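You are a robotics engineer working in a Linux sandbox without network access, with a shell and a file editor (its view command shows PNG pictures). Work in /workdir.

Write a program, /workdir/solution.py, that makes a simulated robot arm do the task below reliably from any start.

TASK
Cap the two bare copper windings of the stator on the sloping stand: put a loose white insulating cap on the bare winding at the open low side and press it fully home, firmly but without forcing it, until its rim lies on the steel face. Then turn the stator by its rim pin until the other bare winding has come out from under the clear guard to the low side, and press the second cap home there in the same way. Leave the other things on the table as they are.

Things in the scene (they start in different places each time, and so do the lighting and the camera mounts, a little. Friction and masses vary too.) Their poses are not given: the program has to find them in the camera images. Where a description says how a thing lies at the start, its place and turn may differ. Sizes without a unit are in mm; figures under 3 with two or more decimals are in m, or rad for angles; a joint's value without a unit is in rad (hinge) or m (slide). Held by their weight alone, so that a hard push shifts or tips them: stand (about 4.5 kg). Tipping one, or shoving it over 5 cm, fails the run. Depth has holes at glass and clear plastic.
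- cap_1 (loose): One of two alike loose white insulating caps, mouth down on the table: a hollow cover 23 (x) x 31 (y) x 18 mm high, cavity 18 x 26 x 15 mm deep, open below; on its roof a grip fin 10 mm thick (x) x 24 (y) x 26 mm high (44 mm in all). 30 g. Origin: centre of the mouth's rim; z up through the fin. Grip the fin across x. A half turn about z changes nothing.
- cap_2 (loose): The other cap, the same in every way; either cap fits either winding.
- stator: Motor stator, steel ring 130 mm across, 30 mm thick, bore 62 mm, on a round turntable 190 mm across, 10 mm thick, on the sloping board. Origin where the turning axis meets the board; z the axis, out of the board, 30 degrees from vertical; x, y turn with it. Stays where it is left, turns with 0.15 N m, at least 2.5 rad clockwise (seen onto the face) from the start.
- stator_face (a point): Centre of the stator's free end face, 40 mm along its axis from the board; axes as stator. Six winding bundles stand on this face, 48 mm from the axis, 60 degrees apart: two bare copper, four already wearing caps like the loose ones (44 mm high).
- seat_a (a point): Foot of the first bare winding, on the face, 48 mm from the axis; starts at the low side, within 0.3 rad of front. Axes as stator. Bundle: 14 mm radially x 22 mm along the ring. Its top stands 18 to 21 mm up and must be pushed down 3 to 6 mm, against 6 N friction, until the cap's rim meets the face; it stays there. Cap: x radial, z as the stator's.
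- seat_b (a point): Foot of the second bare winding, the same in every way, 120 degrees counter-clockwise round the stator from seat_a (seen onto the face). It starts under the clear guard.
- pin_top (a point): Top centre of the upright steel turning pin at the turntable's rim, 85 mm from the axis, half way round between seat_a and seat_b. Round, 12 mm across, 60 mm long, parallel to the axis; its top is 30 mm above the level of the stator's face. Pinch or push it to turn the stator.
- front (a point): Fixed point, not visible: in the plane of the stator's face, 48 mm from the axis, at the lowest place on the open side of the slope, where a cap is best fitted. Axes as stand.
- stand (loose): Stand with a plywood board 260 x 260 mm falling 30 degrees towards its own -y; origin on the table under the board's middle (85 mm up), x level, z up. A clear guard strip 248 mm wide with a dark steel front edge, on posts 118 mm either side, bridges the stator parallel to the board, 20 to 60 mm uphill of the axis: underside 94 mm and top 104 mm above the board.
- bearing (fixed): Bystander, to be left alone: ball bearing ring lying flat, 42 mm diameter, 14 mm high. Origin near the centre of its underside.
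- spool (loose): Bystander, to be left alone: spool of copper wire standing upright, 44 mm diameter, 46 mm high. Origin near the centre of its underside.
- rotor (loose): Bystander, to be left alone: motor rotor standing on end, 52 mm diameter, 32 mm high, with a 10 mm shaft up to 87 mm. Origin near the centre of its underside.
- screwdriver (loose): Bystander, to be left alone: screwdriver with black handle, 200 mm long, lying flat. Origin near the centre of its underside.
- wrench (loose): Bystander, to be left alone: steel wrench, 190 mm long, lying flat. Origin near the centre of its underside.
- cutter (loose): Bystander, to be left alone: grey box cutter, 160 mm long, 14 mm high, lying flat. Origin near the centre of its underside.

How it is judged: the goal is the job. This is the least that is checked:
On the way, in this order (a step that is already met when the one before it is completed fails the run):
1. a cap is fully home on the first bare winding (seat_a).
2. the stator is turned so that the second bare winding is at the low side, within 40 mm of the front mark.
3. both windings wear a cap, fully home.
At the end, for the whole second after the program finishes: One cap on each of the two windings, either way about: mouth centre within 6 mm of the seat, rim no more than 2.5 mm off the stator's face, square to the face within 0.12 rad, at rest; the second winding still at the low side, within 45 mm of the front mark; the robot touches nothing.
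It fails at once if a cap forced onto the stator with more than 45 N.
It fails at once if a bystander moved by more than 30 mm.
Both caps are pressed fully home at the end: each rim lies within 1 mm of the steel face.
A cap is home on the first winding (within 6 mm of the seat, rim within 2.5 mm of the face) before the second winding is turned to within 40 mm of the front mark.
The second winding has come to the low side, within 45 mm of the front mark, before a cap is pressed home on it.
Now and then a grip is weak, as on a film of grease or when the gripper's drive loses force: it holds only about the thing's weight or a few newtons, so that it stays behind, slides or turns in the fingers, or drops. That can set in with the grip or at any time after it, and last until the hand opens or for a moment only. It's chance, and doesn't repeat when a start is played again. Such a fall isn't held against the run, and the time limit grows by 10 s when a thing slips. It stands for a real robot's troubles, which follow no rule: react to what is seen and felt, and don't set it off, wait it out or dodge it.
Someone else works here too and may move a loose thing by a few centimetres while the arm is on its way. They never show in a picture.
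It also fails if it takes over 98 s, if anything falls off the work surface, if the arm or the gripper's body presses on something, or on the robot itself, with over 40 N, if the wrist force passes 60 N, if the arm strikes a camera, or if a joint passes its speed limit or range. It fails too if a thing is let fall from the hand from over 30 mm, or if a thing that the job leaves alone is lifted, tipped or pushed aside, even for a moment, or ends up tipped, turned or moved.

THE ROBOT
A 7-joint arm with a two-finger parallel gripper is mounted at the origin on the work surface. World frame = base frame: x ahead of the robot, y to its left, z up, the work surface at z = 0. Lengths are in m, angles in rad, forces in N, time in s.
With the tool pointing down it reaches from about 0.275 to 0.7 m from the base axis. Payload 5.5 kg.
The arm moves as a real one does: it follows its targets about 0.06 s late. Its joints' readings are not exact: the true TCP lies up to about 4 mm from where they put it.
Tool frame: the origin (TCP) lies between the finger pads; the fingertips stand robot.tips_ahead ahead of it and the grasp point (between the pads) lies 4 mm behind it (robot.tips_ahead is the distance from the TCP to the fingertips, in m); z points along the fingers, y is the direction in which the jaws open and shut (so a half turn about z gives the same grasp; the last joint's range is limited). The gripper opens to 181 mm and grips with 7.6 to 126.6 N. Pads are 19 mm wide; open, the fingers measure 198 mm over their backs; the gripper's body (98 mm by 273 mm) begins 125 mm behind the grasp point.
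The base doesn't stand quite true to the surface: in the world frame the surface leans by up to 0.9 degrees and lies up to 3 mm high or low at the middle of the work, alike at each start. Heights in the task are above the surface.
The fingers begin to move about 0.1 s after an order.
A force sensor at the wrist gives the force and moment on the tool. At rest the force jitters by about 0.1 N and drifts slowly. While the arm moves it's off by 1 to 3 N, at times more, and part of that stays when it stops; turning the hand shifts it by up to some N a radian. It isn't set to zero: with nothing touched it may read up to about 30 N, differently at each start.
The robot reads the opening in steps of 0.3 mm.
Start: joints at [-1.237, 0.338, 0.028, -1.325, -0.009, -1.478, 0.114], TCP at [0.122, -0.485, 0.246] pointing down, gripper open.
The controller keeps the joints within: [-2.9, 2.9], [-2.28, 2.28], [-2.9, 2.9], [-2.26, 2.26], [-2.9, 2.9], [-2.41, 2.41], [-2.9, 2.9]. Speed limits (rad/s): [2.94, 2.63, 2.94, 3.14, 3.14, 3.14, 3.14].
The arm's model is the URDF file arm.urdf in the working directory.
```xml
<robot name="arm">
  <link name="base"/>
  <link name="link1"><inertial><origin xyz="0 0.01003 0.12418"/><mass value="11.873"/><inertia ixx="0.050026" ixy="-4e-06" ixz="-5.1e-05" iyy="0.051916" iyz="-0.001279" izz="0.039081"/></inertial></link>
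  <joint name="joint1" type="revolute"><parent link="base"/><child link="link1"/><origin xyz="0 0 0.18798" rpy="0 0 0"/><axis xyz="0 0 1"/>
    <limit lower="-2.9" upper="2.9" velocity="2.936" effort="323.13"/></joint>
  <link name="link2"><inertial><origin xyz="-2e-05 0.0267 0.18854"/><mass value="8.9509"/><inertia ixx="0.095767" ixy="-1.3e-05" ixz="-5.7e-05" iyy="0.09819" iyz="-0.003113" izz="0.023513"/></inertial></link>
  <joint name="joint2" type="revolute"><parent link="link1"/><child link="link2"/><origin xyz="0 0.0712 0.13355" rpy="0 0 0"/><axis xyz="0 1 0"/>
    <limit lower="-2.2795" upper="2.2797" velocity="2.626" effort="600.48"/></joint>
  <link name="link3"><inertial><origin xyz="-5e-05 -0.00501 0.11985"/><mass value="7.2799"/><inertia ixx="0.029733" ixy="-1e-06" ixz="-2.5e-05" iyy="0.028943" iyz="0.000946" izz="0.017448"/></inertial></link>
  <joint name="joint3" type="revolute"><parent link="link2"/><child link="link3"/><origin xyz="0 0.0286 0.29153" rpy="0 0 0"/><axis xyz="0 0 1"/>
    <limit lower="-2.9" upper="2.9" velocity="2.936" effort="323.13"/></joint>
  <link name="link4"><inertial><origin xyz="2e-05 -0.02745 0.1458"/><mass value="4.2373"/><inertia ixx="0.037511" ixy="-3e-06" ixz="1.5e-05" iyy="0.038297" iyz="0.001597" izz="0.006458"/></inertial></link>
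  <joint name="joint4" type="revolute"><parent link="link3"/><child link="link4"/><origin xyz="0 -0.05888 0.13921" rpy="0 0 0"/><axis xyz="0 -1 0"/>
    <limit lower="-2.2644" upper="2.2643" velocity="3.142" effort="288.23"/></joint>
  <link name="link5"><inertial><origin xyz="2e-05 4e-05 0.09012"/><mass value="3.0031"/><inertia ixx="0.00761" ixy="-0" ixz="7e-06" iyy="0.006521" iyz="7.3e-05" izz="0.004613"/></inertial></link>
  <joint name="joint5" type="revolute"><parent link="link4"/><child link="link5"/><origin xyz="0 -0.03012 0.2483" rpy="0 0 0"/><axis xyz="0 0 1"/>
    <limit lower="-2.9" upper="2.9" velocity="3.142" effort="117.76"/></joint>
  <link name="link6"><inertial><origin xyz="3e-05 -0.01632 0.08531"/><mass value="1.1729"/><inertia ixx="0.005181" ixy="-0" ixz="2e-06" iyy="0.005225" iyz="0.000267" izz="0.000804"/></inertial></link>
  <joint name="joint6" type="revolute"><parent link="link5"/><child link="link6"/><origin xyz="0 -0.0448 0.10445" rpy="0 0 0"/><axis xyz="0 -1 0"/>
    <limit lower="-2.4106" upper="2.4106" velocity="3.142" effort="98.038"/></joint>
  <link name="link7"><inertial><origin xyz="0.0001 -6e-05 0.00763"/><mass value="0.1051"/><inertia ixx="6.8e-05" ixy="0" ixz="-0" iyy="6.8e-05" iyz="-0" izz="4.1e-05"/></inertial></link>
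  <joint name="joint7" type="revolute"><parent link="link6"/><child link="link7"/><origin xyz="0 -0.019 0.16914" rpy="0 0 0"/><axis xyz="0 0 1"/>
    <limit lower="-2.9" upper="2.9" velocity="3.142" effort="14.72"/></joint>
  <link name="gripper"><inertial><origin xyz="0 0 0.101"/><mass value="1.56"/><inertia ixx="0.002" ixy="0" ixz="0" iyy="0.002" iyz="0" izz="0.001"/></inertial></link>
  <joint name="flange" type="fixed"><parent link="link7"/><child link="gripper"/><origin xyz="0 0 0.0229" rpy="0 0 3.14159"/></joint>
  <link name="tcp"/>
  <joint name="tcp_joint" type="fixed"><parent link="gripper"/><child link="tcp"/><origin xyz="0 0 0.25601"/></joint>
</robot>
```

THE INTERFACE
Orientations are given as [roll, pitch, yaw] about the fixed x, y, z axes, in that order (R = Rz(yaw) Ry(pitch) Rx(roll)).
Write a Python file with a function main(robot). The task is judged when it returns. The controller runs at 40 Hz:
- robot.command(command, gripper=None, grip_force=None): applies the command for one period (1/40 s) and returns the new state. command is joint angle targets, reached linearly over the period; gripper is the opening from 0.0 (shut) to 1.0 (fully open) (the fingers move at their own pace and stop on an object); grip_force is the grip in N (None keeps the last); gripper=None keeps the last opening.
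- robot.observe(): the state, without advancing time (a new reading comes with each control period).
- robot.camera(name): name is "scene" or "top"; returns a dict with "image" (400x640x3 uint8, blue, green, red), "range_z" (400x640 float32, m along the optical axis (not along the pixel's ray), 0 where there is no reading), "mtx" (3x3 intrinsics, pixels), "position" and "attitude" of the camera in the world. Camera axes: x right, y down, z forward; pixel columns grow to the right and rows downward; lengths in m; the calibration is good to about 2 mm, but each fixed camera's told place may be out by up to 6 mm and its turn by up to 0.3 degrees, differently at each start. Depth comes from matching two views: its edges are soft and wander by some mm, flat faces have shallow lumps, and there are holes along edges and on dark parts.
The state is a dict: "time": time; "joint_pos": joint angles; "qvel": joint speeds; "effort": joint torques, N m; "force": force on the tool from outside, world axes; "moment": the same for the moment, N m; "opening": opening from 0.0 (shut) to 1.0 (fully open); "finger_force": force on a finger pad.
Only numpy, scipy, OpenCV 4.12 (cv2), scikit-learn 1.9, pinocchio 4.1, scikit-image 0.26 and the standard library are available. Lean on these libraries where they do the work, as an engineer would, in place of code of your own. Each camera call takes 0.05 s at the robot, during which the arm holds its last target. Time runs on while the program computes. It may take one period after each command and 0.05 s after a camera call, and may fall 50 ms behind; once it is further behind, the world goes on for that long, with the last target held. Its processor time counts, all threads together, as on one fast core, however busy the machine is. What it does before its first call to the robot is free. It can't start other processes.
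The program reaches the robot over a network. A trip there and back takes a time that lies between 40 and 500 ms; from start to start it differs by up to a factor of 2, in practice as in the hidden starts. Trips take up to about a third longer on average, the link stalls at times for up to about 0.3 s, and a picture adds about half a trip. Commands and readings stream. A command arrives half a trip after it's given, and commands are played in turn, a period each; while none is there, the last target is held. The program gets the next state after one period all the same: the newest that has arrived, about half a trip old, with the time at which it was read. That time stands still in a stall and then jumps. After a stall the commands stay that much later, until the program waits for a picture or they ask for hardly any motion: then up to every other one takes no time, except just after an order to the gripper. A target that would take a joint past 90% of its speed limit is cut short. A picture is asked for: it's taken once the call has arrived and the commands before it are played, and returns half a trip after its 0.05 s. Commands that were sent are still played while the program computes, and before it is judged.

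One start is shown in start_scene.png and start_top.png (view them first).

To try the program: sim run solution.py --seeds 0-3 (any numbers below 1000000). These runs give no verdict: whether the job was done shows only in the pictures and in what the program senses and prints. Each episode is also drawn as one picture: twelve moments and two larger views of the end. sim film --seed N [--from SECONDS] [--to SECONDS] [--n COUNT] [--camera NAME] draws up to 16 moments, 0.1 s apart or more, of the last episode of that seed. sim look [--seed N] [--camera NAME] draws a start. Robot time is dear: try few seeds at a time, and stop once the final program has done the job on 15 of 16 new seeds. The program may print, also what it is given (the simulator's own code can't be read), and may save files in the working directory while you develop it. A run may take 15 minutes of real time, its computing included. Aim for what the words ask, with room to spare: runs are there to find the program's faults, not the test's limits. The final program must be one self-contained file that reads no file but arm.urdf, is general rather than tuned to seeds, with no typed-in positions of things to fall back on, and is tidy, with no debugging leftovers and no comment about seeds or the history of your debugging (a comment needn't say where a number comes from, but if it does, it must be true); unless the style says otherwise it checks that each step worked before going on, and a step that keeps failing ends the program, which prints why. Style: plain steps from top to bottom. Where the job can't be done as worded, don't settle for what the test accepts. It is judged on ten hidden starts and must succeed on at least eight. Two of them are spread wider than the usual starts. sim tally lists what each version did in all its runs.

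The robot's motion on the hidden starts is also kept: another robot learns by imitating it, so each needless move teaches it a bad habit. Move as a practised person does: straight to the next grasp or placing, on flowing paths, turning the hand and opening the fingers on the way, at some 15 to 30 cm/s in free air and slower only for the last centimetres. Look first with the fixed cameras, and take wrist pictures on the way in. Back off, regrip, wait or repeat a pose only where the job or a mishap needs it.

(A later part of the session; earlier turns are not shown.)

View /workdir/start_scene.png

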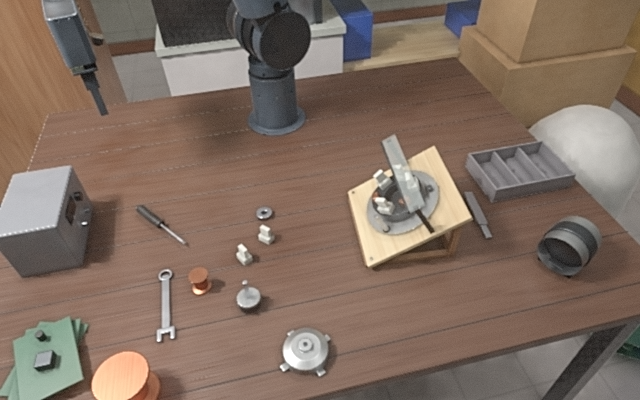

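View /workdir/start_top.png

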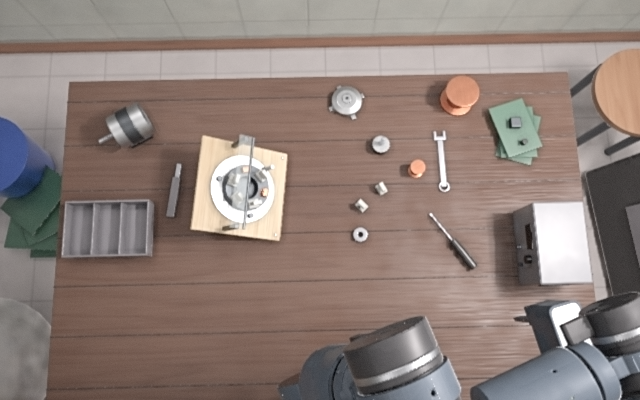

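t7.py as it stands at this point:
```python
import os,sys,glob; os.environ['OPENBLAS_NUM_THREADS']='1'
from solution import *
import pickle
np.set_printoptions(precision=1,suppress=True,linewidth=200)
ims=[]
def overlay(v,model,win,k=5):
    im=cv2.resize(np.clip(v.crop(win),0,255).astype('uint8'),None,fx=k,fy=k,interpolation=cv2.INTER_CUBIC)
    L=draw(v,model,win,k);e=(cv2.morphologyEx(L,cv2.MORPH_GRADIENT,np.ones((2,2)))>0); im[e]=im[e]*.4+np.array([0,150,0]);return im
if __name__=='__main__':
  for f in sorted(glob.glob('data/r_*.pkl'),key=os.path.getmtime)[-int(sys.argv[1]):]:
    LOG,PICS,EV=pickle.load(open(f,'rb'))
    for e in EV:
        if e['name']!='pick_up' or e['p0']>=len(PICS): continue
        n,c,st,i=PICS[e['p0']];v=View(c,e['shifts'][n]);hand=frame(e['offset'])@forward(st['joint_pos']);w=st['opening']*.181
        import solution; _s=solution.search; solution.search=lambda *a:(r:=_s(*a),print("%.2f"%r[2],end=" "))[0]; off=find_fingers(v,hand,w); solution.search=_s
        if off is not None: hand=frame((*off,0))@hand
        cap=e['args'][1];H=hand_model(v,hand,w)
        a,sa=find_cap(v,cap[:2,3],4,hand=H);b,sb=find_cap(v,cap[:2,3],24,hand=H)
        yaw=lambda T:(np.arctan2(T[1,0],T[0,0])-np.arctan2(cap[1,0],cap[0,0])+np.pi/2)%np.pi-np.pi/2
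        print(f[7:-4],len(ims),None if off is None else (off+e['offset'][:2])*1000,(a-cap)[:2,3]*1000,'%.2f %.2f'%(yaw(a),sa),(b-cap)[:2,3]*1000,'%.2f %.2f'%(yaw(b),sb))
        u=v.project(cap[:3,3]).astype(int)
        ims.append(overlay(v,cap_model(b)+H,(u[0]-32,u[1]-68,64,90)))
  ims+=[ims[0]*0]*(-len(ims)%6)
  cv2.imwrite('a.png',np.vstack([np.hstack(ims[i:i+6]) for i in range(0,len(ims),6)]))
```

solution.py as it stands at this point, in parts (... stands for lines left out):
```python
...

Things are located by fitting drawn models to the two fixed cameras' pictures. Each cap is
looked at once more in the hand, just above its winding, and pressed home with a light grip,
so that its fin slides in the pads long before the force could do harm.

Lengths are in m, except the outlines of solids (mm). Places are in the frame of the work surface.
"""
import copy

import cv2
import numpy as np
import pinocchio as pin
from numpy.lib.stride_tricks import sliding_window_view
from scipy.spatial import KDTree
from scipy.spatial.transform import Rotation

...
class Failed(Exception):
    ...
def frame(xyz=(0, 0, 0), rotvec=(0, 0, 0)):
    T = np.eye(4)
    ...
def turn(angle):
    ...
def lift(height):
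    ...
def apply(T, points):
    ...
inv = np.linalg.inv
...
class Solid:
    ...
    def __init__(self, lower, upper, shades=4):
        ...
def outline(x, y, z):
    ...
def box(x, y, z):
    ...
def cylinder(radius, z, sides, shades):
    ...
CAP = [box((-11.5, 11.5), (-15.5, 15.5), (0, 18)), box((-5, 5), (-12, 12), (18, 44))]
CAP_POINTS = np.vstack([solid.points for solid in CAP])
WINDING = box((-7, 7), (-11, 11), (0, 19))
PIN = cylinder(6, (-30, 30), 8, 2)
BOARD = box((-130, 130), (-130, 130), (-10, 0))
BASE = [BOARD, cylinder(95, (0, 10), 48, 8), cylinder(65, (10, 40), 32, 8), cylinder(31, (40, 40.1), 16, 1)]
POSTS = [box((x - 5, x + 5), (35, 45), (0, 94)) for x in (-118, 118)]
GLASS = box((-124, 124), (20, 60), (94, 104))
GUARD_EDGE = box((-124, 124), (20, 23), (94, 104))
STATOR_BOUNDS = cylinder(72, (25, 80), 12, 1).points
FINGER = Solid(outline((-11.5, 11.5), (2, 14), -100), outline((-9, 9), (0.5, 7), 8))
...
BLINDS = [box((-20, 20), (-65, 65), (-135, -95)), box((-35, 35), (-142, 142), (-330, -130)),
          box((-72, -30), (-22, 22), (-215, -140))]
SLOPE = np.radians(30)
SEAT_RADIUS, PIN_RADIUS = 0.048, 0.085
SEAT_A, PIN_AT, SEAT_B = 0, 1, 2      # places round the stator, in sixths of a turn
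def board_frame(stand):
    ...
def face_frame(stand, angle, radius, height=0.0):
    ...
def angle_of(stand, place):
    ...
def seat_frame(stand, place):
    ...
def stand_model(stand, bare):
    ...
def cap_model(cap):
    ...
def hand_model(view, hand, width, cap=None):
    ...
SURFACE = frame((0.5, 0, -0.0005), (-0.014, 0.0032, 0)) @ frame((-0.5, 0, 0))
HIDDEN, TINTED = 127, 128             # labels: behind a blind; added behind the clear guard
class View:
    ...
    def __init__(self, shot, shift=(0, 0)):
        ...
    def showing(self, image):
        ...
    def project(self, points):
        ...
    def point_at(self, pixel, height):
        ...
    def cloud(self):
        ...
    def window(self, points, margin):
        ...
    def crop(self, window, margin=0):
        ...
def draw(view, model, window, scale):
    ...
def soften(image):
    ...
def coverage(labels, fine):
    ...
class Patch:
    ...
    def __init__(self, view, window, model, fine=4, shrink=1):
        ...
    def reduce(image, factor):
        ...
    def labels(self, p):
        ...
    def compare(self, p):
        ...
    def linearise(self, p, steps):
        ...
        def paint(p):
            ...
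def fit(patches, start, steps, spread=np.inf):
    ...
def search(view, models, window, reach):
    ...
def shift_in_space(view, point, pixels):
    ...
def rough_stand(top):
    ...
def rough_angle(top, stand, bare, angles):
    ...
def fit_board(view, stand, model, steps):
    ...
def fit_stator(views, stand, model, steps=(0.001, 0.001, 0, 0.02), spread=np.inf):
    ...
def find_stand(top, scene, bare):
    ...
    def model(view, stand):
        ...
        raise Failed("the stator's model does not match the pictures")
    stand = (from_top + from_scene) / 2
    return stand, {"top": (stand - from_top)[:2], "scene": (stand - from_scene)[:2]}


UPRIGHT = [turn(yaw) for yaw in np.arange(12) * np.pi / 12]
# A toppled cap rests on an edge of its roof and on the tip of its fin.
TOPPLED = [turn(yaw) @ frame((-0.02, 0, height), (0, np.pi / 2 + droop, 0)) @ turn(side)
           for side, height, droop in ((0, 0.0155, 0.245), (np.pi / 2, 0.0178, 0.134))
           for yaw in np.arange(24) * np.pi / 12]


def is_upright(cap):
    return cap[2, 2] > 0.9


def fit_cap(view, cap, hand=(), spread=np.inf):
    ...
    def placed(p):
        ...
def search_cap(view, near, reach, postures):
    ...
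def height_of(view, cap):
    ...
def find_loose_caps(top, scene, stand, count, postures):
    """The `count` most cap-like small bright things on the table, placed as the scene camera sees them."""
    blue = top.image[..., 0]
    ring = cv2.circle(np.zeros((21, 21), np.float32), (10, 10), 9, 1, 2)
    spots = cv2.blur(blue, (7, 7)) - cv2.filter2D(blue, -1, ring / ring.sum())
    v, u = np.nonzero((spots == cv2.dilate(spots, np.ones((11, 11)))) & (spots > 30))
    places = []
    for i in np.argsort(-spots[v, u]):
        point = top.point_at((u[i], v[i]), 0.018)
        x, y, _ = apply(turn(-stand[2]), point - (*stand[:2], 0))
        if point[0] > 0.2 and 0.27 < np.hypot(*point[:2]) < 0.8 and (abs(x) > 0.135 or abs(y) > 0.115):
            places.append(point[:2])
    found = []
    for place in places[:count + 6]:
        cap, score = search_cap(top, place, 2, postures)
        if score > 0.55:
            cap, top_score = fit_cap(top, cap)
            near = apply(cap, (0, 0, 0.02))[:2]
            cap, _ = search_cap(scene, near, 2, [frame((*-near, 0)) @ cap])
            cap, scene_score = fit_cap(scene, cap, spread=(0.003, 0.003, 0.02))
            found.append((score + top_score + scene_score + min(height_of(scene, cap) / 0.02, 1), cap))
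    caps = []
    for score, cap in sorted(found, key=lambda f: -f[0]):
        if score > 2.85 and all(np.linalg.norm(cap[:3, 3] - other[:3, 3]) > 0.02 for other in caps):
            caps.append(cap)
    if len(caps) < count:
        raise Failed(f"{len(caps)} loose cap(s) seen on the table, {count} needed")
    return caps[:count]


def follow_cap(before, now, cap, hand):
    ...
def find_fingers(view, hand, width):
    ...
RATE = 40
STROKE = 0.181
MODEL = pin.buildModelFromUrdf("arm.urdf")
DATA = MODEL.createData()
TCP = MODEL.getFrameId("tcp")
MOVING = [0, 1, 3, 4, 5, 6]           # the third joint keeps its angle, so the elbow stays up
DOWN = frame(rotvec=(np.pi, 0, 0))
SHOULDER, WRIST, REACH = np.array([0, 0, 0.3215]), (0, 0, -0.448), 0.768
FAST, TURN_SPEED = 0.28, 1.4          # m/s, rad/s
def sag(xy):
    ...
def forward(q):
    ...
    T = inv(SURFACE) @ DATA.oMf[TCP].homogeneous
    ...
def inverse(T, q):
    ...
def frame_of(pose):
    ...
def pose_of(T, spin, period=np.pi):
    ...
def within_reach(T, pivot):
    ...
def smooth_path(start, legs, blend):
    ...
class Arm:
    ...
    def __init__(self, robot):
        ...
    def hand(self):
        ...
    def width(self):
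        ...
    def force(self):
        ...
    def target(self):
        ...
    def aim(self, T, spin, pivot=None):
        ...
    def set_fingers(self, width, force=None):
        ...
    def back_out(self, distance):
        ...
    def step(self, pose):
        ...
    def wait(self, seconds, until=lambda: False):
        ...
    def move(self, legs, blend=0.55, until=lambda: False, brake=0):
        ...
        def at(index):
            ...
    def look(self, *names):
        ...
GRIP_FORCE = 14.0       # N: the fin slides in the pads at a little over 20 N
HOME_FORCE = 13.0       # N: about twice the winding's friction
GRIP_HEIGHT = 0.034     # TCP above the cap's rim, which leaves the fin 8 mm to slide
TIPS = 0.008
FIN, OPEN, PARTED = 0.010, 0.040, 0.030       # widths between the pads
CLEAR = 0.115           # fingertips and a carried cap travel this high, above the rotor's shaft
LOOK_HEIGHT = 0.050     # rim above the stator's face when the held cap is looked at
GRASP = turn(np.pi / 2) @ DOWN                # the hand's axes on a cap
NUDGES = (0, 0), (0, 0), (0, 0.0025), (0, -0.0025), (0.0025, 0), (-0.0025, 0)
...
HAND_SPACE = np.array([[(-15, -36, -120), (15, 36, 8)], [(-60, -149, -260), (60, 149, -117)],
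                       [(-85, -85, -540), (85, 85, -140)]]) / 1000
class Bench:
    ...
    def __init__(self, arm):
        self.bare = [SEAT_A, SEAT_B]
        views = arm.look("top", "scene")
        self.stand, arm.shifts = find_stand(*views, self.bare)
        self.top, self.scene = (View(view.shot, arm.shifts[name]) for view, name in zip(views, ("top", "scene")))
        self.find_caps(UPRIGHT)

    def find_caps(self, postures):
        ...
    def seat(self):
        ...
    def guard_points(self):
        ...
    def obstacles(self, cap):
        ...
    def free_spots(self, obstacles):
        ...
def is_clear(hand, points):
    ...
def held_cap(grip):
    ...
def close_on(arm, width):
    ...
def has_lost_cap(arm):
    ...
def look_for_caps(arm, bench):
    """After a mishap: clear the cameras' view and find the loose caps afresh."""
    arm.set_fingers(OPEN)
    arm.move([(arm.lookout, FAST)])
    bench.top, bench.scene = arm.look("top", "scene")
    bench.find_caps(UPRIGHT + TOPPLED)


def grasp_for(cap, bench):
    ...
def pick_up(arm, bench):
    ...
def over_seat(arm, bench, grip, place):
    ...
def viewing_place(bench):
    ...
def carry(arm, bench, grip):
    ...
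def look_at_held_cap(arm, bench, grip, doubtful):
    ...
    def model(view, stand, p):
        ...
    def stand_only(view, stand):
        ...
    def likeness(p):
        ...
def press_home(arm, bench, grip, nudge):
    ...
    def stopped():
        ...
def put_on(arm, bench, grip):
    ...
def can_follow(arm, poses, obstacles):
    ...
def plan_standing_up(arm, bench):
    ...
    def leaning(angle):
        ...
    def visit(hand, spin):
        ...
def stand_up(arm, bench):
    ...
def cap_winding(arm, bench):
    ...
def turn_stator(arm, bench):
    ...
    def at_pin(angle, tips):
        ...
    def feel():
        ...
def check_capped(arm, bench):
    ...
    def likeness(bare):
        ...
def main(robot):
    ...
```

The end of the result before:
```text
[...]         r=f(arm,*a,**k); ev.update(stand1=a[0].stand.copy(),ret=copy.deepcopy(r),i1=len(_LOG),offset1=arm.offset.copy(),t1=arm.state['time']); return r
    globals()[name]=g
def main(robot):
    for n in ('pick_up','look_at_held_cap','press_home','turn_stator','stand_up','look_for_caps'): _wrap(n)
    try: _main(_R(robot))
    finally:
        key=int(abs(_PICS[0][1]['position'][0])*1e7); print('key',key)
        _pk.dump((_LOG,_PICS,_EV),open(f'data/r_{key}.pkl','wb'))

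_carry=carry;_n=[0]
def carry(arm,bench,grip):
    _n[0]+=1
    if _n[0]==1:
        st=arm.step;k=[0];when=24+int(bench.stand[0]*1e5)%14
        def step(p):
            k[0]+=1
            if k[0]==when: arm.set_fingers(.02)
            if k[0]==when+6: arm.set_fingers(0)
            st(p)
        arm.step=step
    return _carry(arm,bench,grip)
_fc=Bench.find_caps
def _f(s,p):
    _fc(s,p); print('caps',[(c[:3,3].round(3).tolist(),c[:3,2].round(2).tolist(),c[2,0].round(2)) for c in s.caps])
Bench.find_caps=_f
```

```bash
cd /workdir && cat -n solution.py | sed -n 900,1100p; sim tally | tail -30
```

```bash
cd /workdir && cat solution.py hook.py > dev.py; sim run dev.py --seeds 15-17
```

```text
   900	                    move = frame((*spot, 0), (0, 0, yaw)) @ frame(-lying[:3, 3]) @ lying @ frame(rotvec=(0, swing, 0)) @ inv(lying)
   901	                    lowest = np.vstack([apply(cap, CAP_POINTS), apply(hand, FINGER.points)])
   902	                    move = lift(0.003 - apply(move, lowest)[:, 2].min()) @ move
   903	                    leaned = move @ leaning(0.85)
   904	                    if not is_clear(leaned, obstacles) or not 0.45 < np.linalg.norm(apply(leaned, WRIST) - SHOULDER) < 0.72:
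   905	                        continue
   906	                    put = visit(move @ hand, take[0][5])
   907	                    if can_follow(arm, take + take[::-1] + put, obstacles):
   908	                        return take, put
   909	    raise Failed("a cap has toppled where the hand cannot stand it up")
   910	
   911	
   912	def stand_up(arm, bench):
   913	    """Grip a toppled cap by its body, swing it upright and set it down."""
   914	    take, put = plan_standing_up(arm, bench)
   915	    speeds = FAST, 0.15, 0.05
   916	    arm.set_fingers(0.052)
   917	    arm.move(list(zip(take, speeds)))
   918	    if close_on(arm, 0.031 if abs(bench.caps[0][2, 0]) > 0.7 else 0.023):
   919	        if arm.move([(take[1], 0.15), (take[0], FAST)] + list(zip(put, speeds)), until=lambda: arm.width < 0.02, brake=10):
   920	            arm.way_out = [(np.r_[arm.pose[:2], max(arm.pose[2], put[0][2]), arm.pose[3:]], 0.16)]
   921	            return
   922	        take = put
   923	    arm.set_fingers(0.052)
   924	    arm.wait(0.4)
   925	    arm.way_out = [(take[1], 0.1), (take[0], FAST)]
   926	
   927	
   928	def cap_winding(arm, bench):
   929	    """Cap the next bare winding, fetching the cap again if it slips."""
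   930	    for _ in range(7):
   931	        if not is_upright(bench.caps[0]):
   932	            print("A cap has toppled; standing it up.")
   933	            stand_up(arm, bench)
   934	        elif (grip := pick_up(arm, bench)) is None:
   935	            print("The cap was not where it had been seen.")
   936	        elif not carry(arm, bench, grip):
   937	            print("The cap slipped out of the fingers.")
   938	            if np.linalg.norm(arm.hand[:2, 3] - bench.caps[0][:2, 3]) < 0.05:
   939	                continue
   940	        elif not put_on(arm, bench, grip):
   941	            print("The cap slipped out over the stator.")
   942	        else:
   943	            del bench.caps[0], bench.bare[0]
   944	            return
   945	        look_for_caps(arm, bench)
   946	    raise Failed("the cap keeps getting away")
   947	
   948	
   949	def turn_stator(arm, bench):
   950	    """Take the pin between the parted fingers and push it round until seat_b is at the front."""
   951	    def at_pin(angle, tips):
   952	        hand = face_frame(bench.stand, angle, PIN_RADIUS, tips + TIPS) @ turn(-0.15 * angle) @ DOWN
   953	        return arm.aim(hand, bench.stand[2] + 0.85 * angle - np.pi / 2)
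   954	
   955	    def feel():
   956	        """Note how far round the pin was still felt on the pad; stop if something is in the way."""
   957	        nonlocal felt_at
   958	        x, y, _ = apply(inv(board_frame(bench.stand)), arm.hand[:3, 3])
   959	        if arm.state["finger_force"] > 0.3:
   960	            felt_at = np.arctan2(x, -y)
   961	        return np.linalg.norm(arm.force - free) > 25
   962	
   963	    play = (PARTED / 2 - 0.006) / PIN_RADIUS
   964	    end = -np.pi / 3 - play
   965	    for _ in range(3):
   966	        start = felt_at = angle_of(bench.stand, PIN_AT)
   967	        free = arm.force
   968	        arm.set_fingers(PARTED)
   969	        legs = [(at_pin(start, 0.06), 0.2), (at_pin(start, 0.04), 0.1), (at_pin(start, 0.014), 0.05)]
   970	        legs += [(at_pin(angle, 0.014), 0.09) for angle in np.linspace(start, end, 20)[1:]]
   971	        blocked = arm.move(legs, blend=0.4, until=feel)
   972	        if not blocked:
   973	            arm.wait(0.8, until=lambda: feel() or felt_at < end + 0.1)
   974	        arm.back_out(0.06)
   975	        print('felt', felt_at - end, blocked)
   976	        if not blocked and felt_at < end + 0.1:
   977	            bench.stand[3] = -SEAT_B * np.pi / 3
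   978	            return
   979	        print("The pin was not felt at the end of the turn; looking at the stator.")
   980	        look_for_caps(arm, bench)
   981	        bench.stand[3] = rough_angle(bench.top, bench.stand, bench.bare, np.arange(-2.6, 0.5, 0.04))
   982	        bench.stand, _ = fit_stator([bench.top, bench.scene], bench.stand, lambda view, stand: stand_model(stand, bench.bare))
   983	        if abs(angle_of(bench.stand, SEAT_B)) < 0.3:
   984	            return
   985	        arm.way_out = [(at_pin(angle_of(bench.stand, PIN_AT), 0.12), FAST)]
   986	    raise Failed("the stator does not turn")
   987	
   988	
   989	def check_capped(arm, bench):
   990	    """Draw back, and see that the last winding shows a cap and not copper."""
   991	    arm.back_out(0.08)
   992	    arm.move([])
   993	    views = arm.look("top", "scene")
   994	
   995	    def likeness(bare):
   996	        total = 0
   997	        for view in views:
   998	            patch = Patch(view, view.window(apply(seat_frame(bench.stand, SEAT_B), CAP_POINTS), 3),
   999	                          lambda view, _: stand_model(bench.stand, bare) + hand_model(view, arm.hand, arm.width))
  1000	            patch.compare(None)
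  1001	            total += patch.score
  1002	        return total
  1003	
  1004	    print('capped', likeness([]), likeness([SEAT_B]))
  1005	    if likeness([]) < likeness([SEAT_B]):
  1006	        raise Failed("the second cap has not stayed on its winding")
  1007	
  1008	
  1009	def main(robot):
  1010	    arm = Arm(robot)
  1011	    try:
  1012	        bench = Bench(arm)
  1013	        cap_winding(arm, bench)
  1014	        turn_stator(arm, bench)
  1015	        cap_winding(arm, bench)
  1016	        check_capped(arm, bench)
  1017	        print("Both windings are capped.")
  1018	    except Failed as why:
  1019	        print("Stopped:", why)
version 1, cap.py: 2 runs, on seeds 0-1; peak wrist force 0 N, highest fall 0 mm, largest shift of a thing to be left alone 0 mm
version 2, cap.py: 12 runs, on seeds 0-11; peak wrist force 0 N, highest fall 0 mm, largest shift of a thing to be left alone 0 mm
version 3, e1.py: 3 runs, on seeds 1,5,9; peak wrist force 67 N, highest fall 0 mm, largest shift of a thing to be left alone 0 mm
version 4, e2.py: 3 runs, on seeds 1,5,9; peak wrist force 69 N, highest fall 0 mm, largest shift of a thing to be left alone 0 mm
version 5, dev.py: 2 runs, on seeds 0-1; peak wrist force 28 N, highest fall 0 mm, largest shift of a thing to be left alone 0 mm
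version 6, dev.py: 10 runs, on seeds 2-11; peak wrist force 29 N, highest fall 0 mm, largest shift of a thing to be left alone 0 mm
version 7, dev.py: 6 runs, on seeds 3,7-8,12-14; peak wrist force 30 N, highest fall 0 mm, largest shift of a thing to be left alone 0 mm
version 8, cap.py: 40 runs, on seeds 100-139; peak wrist force 0 N, highest fall 0 mm, largest shift of a thing to be left alone 0 mm
version 9, dev.py: 3 runs, on seeds 8,12,14; peak wrist force 29 N, highest fall 0 mm, largest shift of a thing to be left alone 0 mm
version 10, dev2.py: 3 runs, on seeds 0,5-6; peak wrist force 71 N, highest fall 65 mm, largest shift of a thing to be left alone 0 mm
The program as it stands hasn't run.
```

```text
seed 15: ran (21.87 s, 0.7 s of it while the program computed)
  peaks (forces smoothed over 0.04 s; joint_speed as a share of its limit): {'wrist_N': 27.79, 'joint_speed': 0.34}
  printed:
    loose [ 0.5  1.7 -0.2  1.7 31.8 -5.7] [0.92 0.94] [0.91 0.71]
    held [ 0.1  1.2  0.5  1.9 34.   0.1] [0.92 0.94]
    press 0.0 22.3 [-0.0031  0.0035]
    felt 1.1123909928790847 True
    The pin was not felt at the end of the turn; looking at the stator.
    felt 0.012499261971977482 False
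    A cap has toppled; standing it up.
    Stopped: a cap has toppled where the hand cannot stand it up
    key 2953963
seed 16: ran (36.03 s, 1.01 s of it while the program computed)
  peaks (forces smoothed over 0.04 s; joint_speed as a share of its limit): {'wrist_N': 30.42, 'joint_speed': 0.4}; upsets: ['cap_1 was moved 20 mm at 2.4 s']
  printed:
    loose [ 0.1 -1.6  0.2 -1.2 34.  19.4] [0.93 0.95] [0.86 0.81]
    held [ 0.3 -1.6  0.2 -1.5 34.   0.1] [0.93 0.95]
    press -0.3 20.0 [ 0.0025 -0.0031]
    felt 1.2054810321203728 True
    The pin was not felt at the end of the turn; looking at the stator.
    felt 0.032769842087097434 False
    loose [ 3.1 -0.5  0.2 -3.7 33.6 32.2] [0.93 0.95] [0.87 0.83]
    held [ 3.  -0.6  0.2 -3.5 34.   0.2] [0.93 0.95]
    press -0.4 16.4 [ 0.0007 -0.0012]
    capped 1.8145123340632332 1.6752762040919242
    Both windings are capped.
    key 2525086
seed 17: ran (34.32 s, 0.98 s of it while the program computed)
  peaks (forces smoothed over 0.04 s; joint_speed as a share of its limit): {'wrist_N': 29.88, 'joint_speed': 0.39}
  printed:
    loose [  1.7  -0.4   0.8  -1.6  34.  -19.2] [0.83 0.96] [0.88 0.91]
    held [ 1.6 -0.3  0.4 -2.  34.   0.2] [0.83 0.96]
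    press -0.1 16.4 [-0.0008 -0.001 ]
    felt 1.003905084438784 True
    The pin was not felt at the end of the turn; looking at the stator.
    felt 0.01768460059945709 False
    loose [ 2.2 -0.1 -0.2 -2.9 34.  62.3] [0.84 0.96] [0.87 0.9 ]
    held [ 2.8 -0.1  0.1 -2.6 34.   0.1] [0.84 0.96]
    press -0.9 22.2 [0.0002 0.0011]
    capped 1.8107710930644423 1.366962426314412
    Both windings are capped.
    key 2699726
seed 15 drawn, picture: /workdir/pics/film_87_15.png
seed 16 drawn, picture: /workdir/pics/film_87_16.png
seed 17 drawn, picture: /workdir/pics/film_87_17.png
3 run
```

View /workdir/pics/film_87_15.png

```bash
cd /workdir && cat t6.py t13.py; python t6.py 2953963 2525086 2699726
```

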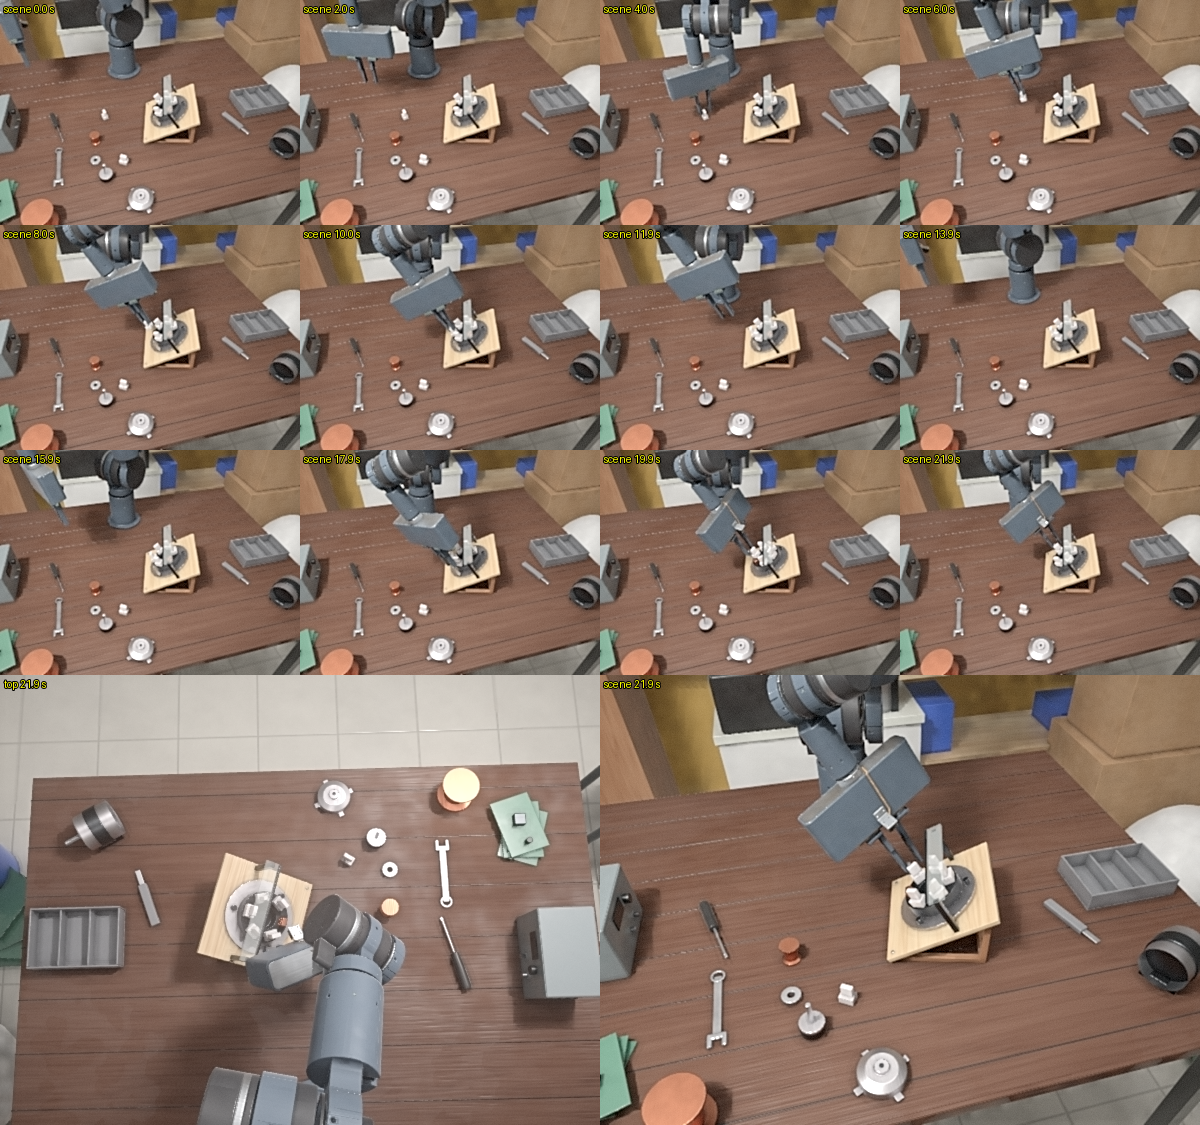

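```text
import os,sys; os.environ['OPENBLAS_NUM_THREADS']='1'
from solution import *
from plot import plot
import pickle
np.set_printoptions(precision=2,suppress=True,linewidth=200)
rows=[]
for k in sys.argv[1:]:
    LOG,PICS,EV=pickle.load(open(f'data/r_{k}.pkl','rb'))
    t=np.array([s['time'] for q,g,s in LOG]);F=np.array([s['force'] for q,g,s in LOG]);F-=F[0]
    X=np.array([forward(s['joint_pos'])[:3,3] for q,g,s in LOG])
    rows+=[(k+' w,ff,z',[(t,np.array([min(s['opening']*181,45) for q,g,s in LOG])),(t,np.array([s['finger_force'] for q,g,s in LOG])),(t,X[:,2]*200)]),('F',[(t,F[:,i]) for i in range(3)])]
    print(k,LOG[-1][0],np.array([q for q,g,s in LOG]).min(0),np.array([q for q,g,s in LOG]).max(0))
plot('a.png',rows)
from t7 import *
import solution,time
LOG,PICS,EV=pickle.load(open('data/r_2695628.pkl','rb'));e=EV[-1]
class R:
    def observe(s): return LOG[-1][2]
arm=Arm(R());arm.offset=e['offset'];b=Bench.__new__(Bench);b.stand=e['stand'];b.caps=e['caps'];b.top=View(PICS[-2][1],e['shifts']['top']);b.scene=View(PICS[-1][1],e['shifts']['scene'])
O=b.obstacles(b.caps[0]);print(len(O))
im=PICS[-2][1]['image'].copy();top=View(PICS[-2][1]);
for u,v in top.project(O*[1,1,0]).astype(int):
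    if 0<=u<640 and 0<=v<400: im[v,u]=(0,255,0)
cv2.imwrite('a.png',np.vstack([cv2.resize(im,None,fx=2,fy=2),cv2.resize(PICS[-1][1]['image'],None,fx=2,fy=2)]))
cf=solution.can_follow
def can_follow(arm,poses,obs):
    q=arm.q
    for pose in smooth_path(arm.pose,[(p,FAST) for p in poses],.55)[::3]:
        try:q=inverse(frame_of(pose),q)
        except Failed: print(len(poses),'ik',pose*100,q);return False
        loc=apply(inv(frame(arm.offset)@frame_of(pose)),obs)
        for j,(lo,hi) in enumerate(HAND_SPACE):
            m=((loc>lo)&(loc<hi)).all(1)
            if m.any(): print(len(poses),'hit',j,pose*100,obs[m][0]*1000);return False
    return True
solution.can_follow=can_follow
print(len(b.free_spots(O)));t=time.time()
try: print(np.array(plan_standing_up(arm,b))*100,time.time()-t)
except Failed as x: print(x)
LOG,PICS,EV=pickle.load(open('data/r_2739525.pkl','rb'));ims=[]
for e in EV:
    if e['name']=='look_at_held_cap':
        P=PICS[e['p0']:e['p0']+2];views=[View(c,e['shifts'][n]) for n,c,st,i in P];hand=frame(e['offset1'])@forward(P[1][2]['joint_pos']);print(e['stand1']*1000)
        ims.append(np.vstack([overlay(v,stand_model(e['stand1'],e['bare'])+hand_model(v,hand,FIN,hand@held_cap(e['ret'])),(*(v.project(hand[:3,3]).astype(int)-32),64,64),7) for v in views]))
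    if e['name']=='turn_stator':
        v=View(PICS[e['p0']][1],e['shifts']['top']);hand=frame(e['offset1'])@forward(PICS[e['p0']][2]['joint_pos']);u=v.project(np.r_[e['stand'][:2],.12]).astype(int)
        ims.append(np.vstack([overlay(v,m,(*(u-56),112,112),4) for m in ([],stand_model(e['stand1'],e['bare'])+hand_model(v,hand,.03))]))
cv2.imwrite('b.png',np.hstack(ims))
2953963 [-0.22  0.25  0.03 -1.91  0.6  -1.02  2.3 ] [-1.24  0.15  0.03 -1.95 -0.03 -1.52 -0.49] [-0.22  0.55  0.03 -1.32  0.6  -0.83  2.3 ]
2525086 [-0.28  0.7   0.03 -0.97  0.48 -1.56 -0.19] [-1.24  0.21  0.03 -1.67 -0.04 -1.74 -0.4 ] [-0.08  0.9   0.03 -0.57  0.52 -1.    2.27]
2699726 [-0.25  0.67  0.03 -1.03  0.49 -1.54 -0.2 ] [-1.24  0.18  0.03 -1.73 -0.04 -1.68 -0.23] [-0.06  0.86  0.03 -0.72  0.53 -0.94  2.28]
```

```bash
cd /workdir && cat t10.py t7.py; ls -t data | head -20
python - <<'E'
import re
s=open('solution.py').read()
s=s.replace('''TOPPLED = [turn(yaw) @ frame((-0.02, 0, height), (0, np.pi / 2 + droop, 0)) @ turn(side)
           for side, height, droop in ((0, 0.0155, 0.245), (np.pi / 2, 0.0178, 0.134))
           for yaw in np.arange(24) * np.pi / 12]
''','''TOPPLED = [[turn(yaw) @ frame((-0.02, 0, height), (0, np.pi / 2 + droop, 0)) @ turn(side)
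            for yaw in np.arange(24) * np.pi / 12]
           for side, height, droop in ((0, 0.0155, 0.245), (np.pi / 2, 0.0178, 0.134))]
''')
s=s.replace('''    for place in places[:count + 6]:
        cap, score = search_cap(top, place, 2, postures)
''','''    for place, frames in product(places[:count + 6], postures):
        cap, score = search_cap(top, place, 2, frames)
''')
s=s.replace("import copy\n","import copy\nfrom itertools import product\n")
s=s.replace("self.find_caps(UPRIGHT)","self.find_caps([UPRIGHT])").replace("bench.find_caps(UPRIGHT + TOPPLED)","bench.find_caps([UPRIGHT, *TOPPLED])")
open('solution.py','w').write(s)
E
cat > t14.py <<'E'
import os,sys; os.environ['OPENBLAS_NUM_THREADS']='1'
from solution import *
import pickle,glob,time
np.set_printoptions(precision=2,suppress=True,linewidth=200)
def three(top,scene,place):
    out=[]
    for fr in [UPRIGHT,*TOPPLED]:
        cap, score = search_cap(top, place, 2, fr)
        cap, ts = fit_cap(top, cap)
        near = apply(cap, (0, 0, 0.02))[:2]
        cap, _ = search_cap(scene, near, 2, [frame((*-near, 0)) @ cap])
        cap, ss = fit_cap(scene, cap, spread=(0.003, 0.003, 0.02))
        out.append((score,ts,ss,height_of(scene,cap)*100))
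    return np.array(out)
for f in sorted(glob.glob('data/r_*.pkl'),key=os.path.getmtime):
    LOG,PICS,EV=pickle.load(open(f,'rb'))
    if not EV: continue
    sh=EV[0]['shifts']
    cases=[('first',0,EV[0]['caps'])]
    for i,e in enumerate(EV):
        if e['name']=='look_for_caps' and i+1<len(EV): cases.append(('again',e['p0'],EV[i+1]['caps']))
    for nm,p,caps in cases:
        if PICS[p][0]!='top': continue
        top,scene=View(PICS[p][1],sh['top']),View(PICS[p+1][1],sh['scene'])
        for c in caps:
            o=three(top,scene,top.point_at(top.project(apply(c,(0,0,.02))),.018)[:2]); t=o[:,:3].sum(1)
            print(f[7:14],nm,is_upright(c),round(t[0]-t[1:].max(),2),o.ravel())
E
python t14.py
```

```text
from t7 import *
from u import load
import solution,time
f=solution.fit;R=[];solution.fit=lambda *a:(r:=f(*a),R.append((np.array(a[1]),r[0],r[1][0])))[0]
ims=[]
for s in list(range(15))+list(range(100,140)):
    d=load(s);top,sc=View(d[0]),View(d[1]);R.clear();solution.DBG.clear();t=time.time()
    try:
        stand,sh=find_stand(top,sc,[0,2]);top,sc=View(d[0],sh['top']),View(d[1],sh['scene'])
        print(s,'rough',np.round((R[0][0]-R[1][1])*1000),'%.2f %.2f'%(R[1][2],R[3][2]),end=' | ')
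        caps=find_loose_caps(top,sc,stand,2,UPRIGHT)
        print(' | '.join('%.2f %.2f %.2f %.0f'%d for d in solution.DBG),'%.2f'%(time.time()-t))
    except Failed as e: print(s,'FAIL',e,[round(r[2],2) for r in R])
import os,sys,glob; os.environ['OPENBLAS_NUM_THREADS']='1'
from solution import *
import pickle
np.set_printoptions(precision=1,suppress=True,linewidth=200)
ims=[]
def overlay(v,model,win,k=5):
    im=cv2.resize(np.clip(v.crop(win),0,255).astype('uint8'),None,fx=k,fy=k,interpolation=cv2.INTER_CUBIC)
    L=draw(v,model,win,k);e=(cv2.morphologyEx(L,cv2.MORPH_GRADIENT,np.ones((2,2)))>0); im[e]=im[e]*.4+np.array([0,150,0]);return im
if __name__=='__main__':
  for f in sorted(glob.glob('data/r_*.pkl'),key=os.path.getmtime)[-int(sys.argv[1]):]:
    LOG,PICS,EV=pickle.load(open(f,'rb'))
    for e in EV:
        if e['name']!='pick_up' or e['p0']>=len(PICS): continue
        n,c,st,i=PICS[e['p0']];v=View(c,e['shifts'][n]);hand=frame(e['offset'])@forward(st['joint_pos']);w=st['opening']*.181
        import solution; _s=solution.search; solution.search=lambda *a:(r:=_s(*a),print("%.2f"%r[2],end=" "))[0]; off=find_fingers(v,hand,w); solution.search=_s
        if off is not None: hand=frame((*off,0))@hand
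        cap=e['args'][1];H=hand_model(v,hand,w)
        a,sa=find_cap(v,cap[:2,3],4,hand=H);b,sb=find_cap(v,cap[:2,3],24,hand=H)
        yaw=lambda T:(np.arctan2(T[1,0],T[0,0])-np.arctan2(cap[1,0],cap[0,0])+np.pi/2)%np.pi-np.pi/2
        print(f[7:-4],len(ims),None if off is None else (off+e['offset'][:2])*1000,(a-cap)[:2,3]*1000,'%.2f %.2f'%(yaw(a),sa),(b-cap)[:2,3]*1000,'%.2f %.2f'%(yaw(b),sb))
        u=v.project(cap[:3,3]).astype(int)
        ims.append(overlay(v,cap_model(b)+H,(u[0]-32,u[1]-68,64,90)))
  ims+=[ims[0]*0]*(-len(ims)%6)
  cv2.imwrite('a.png',np.vstack([np.hstack(ims[i:i+6]) for i in range(0,len(ims),6)]))
r_2525086.pkl
r_2699726.pkl
r_2953963.pkl
r_2612660.pkl
r_2663209.pkl
r_2695628.pkl
r_2948709.pkl
r_2739525.pkl
r_2657036.pkl
s14.pkl
s13.pkl
s12.pkl
s139.pkl
s138.pkl
s137.pkl
s136.pkl
s134.pkl
s135.pkl
s133.pkl
s132.pkl
Traceback (most recent call last):
  File "/workdir/t14.py", line 19, in <module>
    cases=[('first',0,EV[0]['caps'])]
                      ~~~~~^^^^^^^^
KeyError: 'caps'
```

```bash
cd /workdir && sed -i "s/if not EV: continue/if not EV or 'caps' not in EV[0]: continue/" t14.py && python t14.py
```

```text
2505119 first True 0.32 [0.88 0.91 0.96 2.44 0.84 0.86 0.72 2.08 0.67 0.65 0.61 1.08]
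2505119 first True 0.21 [0.82 0.82 0.95 3.   0.81 0.79 0.78 3.   0.76 0.7  0.63 2.3 ]
2897950 first True 0.8 [0.94 0.96 0.84 2.67 0.88 0.88 0.17 2.05 0.71 0.78 0.45 3.46]
2897950 first True 0.42 [0.89 0.9  0.88 2.61 0.87 0.86 0.52 2.42 0.74 0.84 0.47 1.23]
2924562 first True 0.54 [0.85 0.89 0.92 2.83 0.78 0.79 0.31 1.39 0.72 0.76 0.64 1.99]
2924562 first True 0.36 [0.89 0.91 0.94 2.77 0.88 0.91 0.6  1.09 0.83 0.81 0.73 2.  ]
2657036 first True 0.57 [0.93 0.94 0.86 2.71 0.86 0.9  0.27 1.4  0.78 0.88 0.5  1.69]
2657036 first True 0.66 [0.91 0.94 0.89 2.03 0.8  0.83 0.44 2.03 0.73 0.72 0.63 1.6 ]
2739525 first True 0.4 [0.87 0.87 0.87 2.68 0.84 0.85 0.53 2.38 0.8  0.84 0.52 1.97]
2739525 first True 0.52 [0.82 0.88 0.92 2.41 0.73 0.72 0.58 2.66 0.73 0.7  0.68 3.59]
2948709 first True 0.29 [0.82 0.79 0.94 2.52 0.77 0.77 0.73 2.84 0.79 0.79 0.64 2.6 ]
2948709 first True 0.37 [0.72 0.7  0.96 2.64 0.73 0.69 0.6  1.67 0.62 0.6  0.73 2.34]
2695628 first True 0.22 [0.9  0.91 0.85 2.54 0.89 0.92 0.63 1.83 0.83 0.83 0.69 1.9 ]
2695628 first True 0.31 [0.85 0.85 0.86 2.5  0.86 0.84 0.56 2.12 0.78 0.75 0.68 2.19]
2695628 again False -1.36 [0.48 0.32 0.6  0.29 0.93 0.95 0.88 1.81 0.63 0.69 0.8  1.76]
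2695628 again True 0.33 [0.85 0.86 0.87 2.28 0.86 0.84 0.55 1.67 0.78 0.76 0.69 1.79]
2663209 first True 0.67 [0.95 0.97 0.9  2.75 0.85 0.87 0.21 0.85 0.79 0.8  0.56 1.96]
2663209 first True 0.5 [0.89 0.95 0.87 2.17 0.83 0.88 0.23 1.07 0.78 0.83 0.6  1.81]
2663209 again False -0.71 [0.65 0.56 0.65 1.96 0.7  0.43 0.7  2.48 0.91 0.74 0.91 2.48]
2663209 again True 0.53 [0.89 0.95 0.87 2.07 0.82 0.81 0.17 1.09 0.78 0.83 0.57 1.64]
2612660 first True 0.31 [0.89 0.91 0.5  2.31 0.87 0.92 0.2  0.45 0.84 0.85 0.28 1.89]
2612660 first True 0.65 [0.92 0.96 0.9  2.84 0.82 0.86 0.46 2.84 0.83 0.83 0.3  1.26]
2612660 again False -0.91 [0.57 0.6  0.51 1.28 0.94 0.95 0.7  1.6  0.69 0.72 0.45 1.47]
2612660 again True 0.66 [0.91 0.96 0.9  2.8  0.82 0.85 0.45 2.8  0.83 0.83 0.35 0.58]
2612660 again False -1.22 [0.55 0.39 0.53 1.8  0.9  0.94 0.85 1.21 0.66 0.68 0.51 0.99]
2612660 again True 0.74 [0.92 0.96 0.9  2.81 0.79 0.8  0.44 2.91 0.8  0.81 0.34 1.17]
2612660 again True 0.65 [0.9  0.94 0.83 2.17 0.82 0.8  0.39 0.86 0.73 0.69 0.34 1.85]
2612660 again True 0.66 [0.91 0.96 0.9  2.57 0.82 0.86 0.44 2.71 0.83 0.83 0.34 0.6 ]
2953963 first True 0.3 [0.81 0.79 0.92 2.36 0.77 0.79 0.67 1.39 0.67 0.67 0.68 1.17]
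2953963 first True 0.42 [0.8  0.83 0.93 2.97 0.74 0.73 0.57 2.05 0.71 0.71 0.71 1.42]
2953963 again False 0.52 [0.75 0.82 0.93 2.86 0.62 0.57 0.66 2.33 0.77 0.75 0.47 2.05]
2699726 first True 0.35 [0.88 0.88 0.9  2.54 0.84 0.87 0.61 1.56 0.8  0.82 0.7  1.43]
2699726 first True 0.39 [0.88 0.93 0.76 2.93 0.82 0.84 0.36 2.4  0.78 0.84 0.56 0.84]
2699726 again True 0.38 [0.88 0.92 0.75 2.61 0.82 0.85 0.36 2.4  0.78 0.84 0.57 0.35]
2525086 first True 0.34 [0.85 0.84 0.73 2.15 0.86 0.83 0.39 1.23 0.82 0.8  0.42 1.28]
2525086 first True 0.35 [0.88 0.86 0.91 2.42 0.81 0.81 0.67 0.54 0.79 0.8  0.65 2.02]
2525086 again True 0.34 [0.88 0.86 0.9  2.51 0.81 0.81 0.68 1.7  0.79 0.8  0.65 1.82]
```

```bash
cd /workdir && python - <<'E'
s=open('solution.py').read()
s=s.replace('''        nonlocal felt_at
        x, y, _ = apply(inv(board_frame(bench.stand)), arm.hand[:3, 3])
        if arm.state["finger_force"] > 0.3:
            felt_at = np.arctan2(x, -y)
        return np.linalg.norm(arm.force - free) > 25
''','''        nonlocal felt_at, free
        x, y, height = apply(inv(face_frame(bench.stand, 0, 0)), arm.hand[:3, 3])
        if height - TIPS > 0.045:
            free = arm.force
        if arm.state["finger_force"] > 0.3:
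            felt_at = np.arctan2(y, x)
        return free is not None and np.linalg.norm(arm.force - free) > 25
''')
s=s.replace('''        free = arm.force
        arm.set_fingers(PARTED)''','''        free = None
        arm.set_fingers(PARTED)''')
open('solution.py','w').write(s)
E
cat solution.py hook.py > dev.py; sim run dev.py --seeds 15,18-20
```

```text
seed 15: ran (33.52 s, 0.68 s of it while the program computed)
  peaks (forces smoothed over 0.04 s; joint_speed as a share of its limit): {'wrist_N': 27.62, 'joint_speed': 0.56}
  printed:
    loose [ 0.9  1.8 -0.2  1.7 31.5 -7.2] [0.92 0.94] [0.91 0.71]
    held [ 0.2  1.2  0.4  1.8 34.   0.1] [0.91 0.94]
    press -7.9 13.8 [-0.0032  0.0036]
    felt 0.016406351079299553 False
    The cap slipped out of the fingers.
    loose [  3.6   1.7   0.1   3.   32.  -23.8] [0.91 0.94] [0.91 0.76]
    held [ 3.5  1.2  0.6  2.5 34.   1.7] [0.9  0.93]
    press -0.1 16.0 [-0.0035  0.0116]
    capped 1.8321629350360382 1.6567451712497756
    Both windings are capped.
    key 2953963
seed 18: ran (28.41 s, 0.71 s of it while the program computed)
  peaks (forces smoothed over 0.04 s; joint_speed as a share of its limit): {'wrist_N': 27.75, 'joint_speed': 0.5}; upsets: ['cap_1 was moved 35 mm at 2.3 s']
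  printed:
    loose [  1.9  -3.8  -0.5  -4.3  33.4 -23.1] [0.75 0.95] [0.71 0.89]
    held [ 2.  -4.1 -0.2 -4.8 34.  -0. ] [0.75 0.95]
    press -0.2 13.9 [ 0.0069 -0.0051]
    felt 0.035018366577216575 False
    loose [ 2.1 -0.5 -0.1 -0.2 32.3 -8.2] [0.76 0.96] [0.7 0.9]
    held [ 2.  -0.9  0.3 -0.2 34.   0.2] [0.76 0.96]
    press 0.2 21.1 [-0.0001  0.0045]
    capped 1.7684643008568492 1.4741362480765245
    Both windings are capped.
    key 2965470
seed 19: ran (28.74 s, 0.72 s of it while the program computed)
  peaks (forces smoothed over 0.04 s; joint_speed as a share of its limit): {'wrist_N': 28.91, 'joint_speed': 0.47}
  printed:
    loose [ 3.2  0.2  0.3 -0.7 32.  39.9] [0.93 0.86] [0.87 0.81]
    held [ 3.2  0.1  0.3 -0.6 34.   0.2] [0.93 0.86]
    press -0.3 20.2 [-0.0036  0.0057]
    felt 0.03604885214958298 False
    loose [  1.8   1.2  -0.1   1.2  33.4 -21.2] [0.93 0.88] [0.86 0.85]
    held [ 1.7  1.1  0.   0.7 34.   0.3] [0.93 0.88]
    press -0.9 18.7 [-0.0022  0.0044]
    capped 1.7699933388638787 1.6598565176447941
    Both windings are capped.
    key 2873365
seed 20: ran (29.72 s, 0.67 s of it while the program computed)
  peaks (forces smoothed over 0.04 s; joint_speed as a share of its limit): {'wrist_N': 28.51, 'joint_speed': 0.51}; upsets: ['cap_1 was moved 26 mm at 2.9 s']
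  printed:
    loose [  1.4  -1.8   0.5  -2.1  33.8 -60.9] [0.93 0.93] [0.83 0.88]
    held [ 1.1 -1.9  0.4 -2.6 34.  -0.2] [0.93 0.93]
    press 0.2 18.5 [ 0.003  -0.0049]
    felt 0.06195388848855932 False
    loose [  1.8  -0.8   0.6  -0.   33.3 -52.4] [0.94 0.96] [0.83 0.86]
    held [ 1.8 -1.   0.6 -0.6 34.   0. ] [0.94 0.96]
    press -0.2 16.2 [0.0017 0.0021]
    capped 1.8226475889481328 1.6324959847312528
    Both windings are capped.
    key 2649079
seed 15 drawn, picture: /workdir/pics/film_91_15.png
seed 18 drawn, picture: /workdir/pics/film_91_18.png
seed 19 drawn, picture: /workdir/pics/film_91_19.png
seed 20 drawn, picture: /workdir/pics/film_91_20.png
4 run
```

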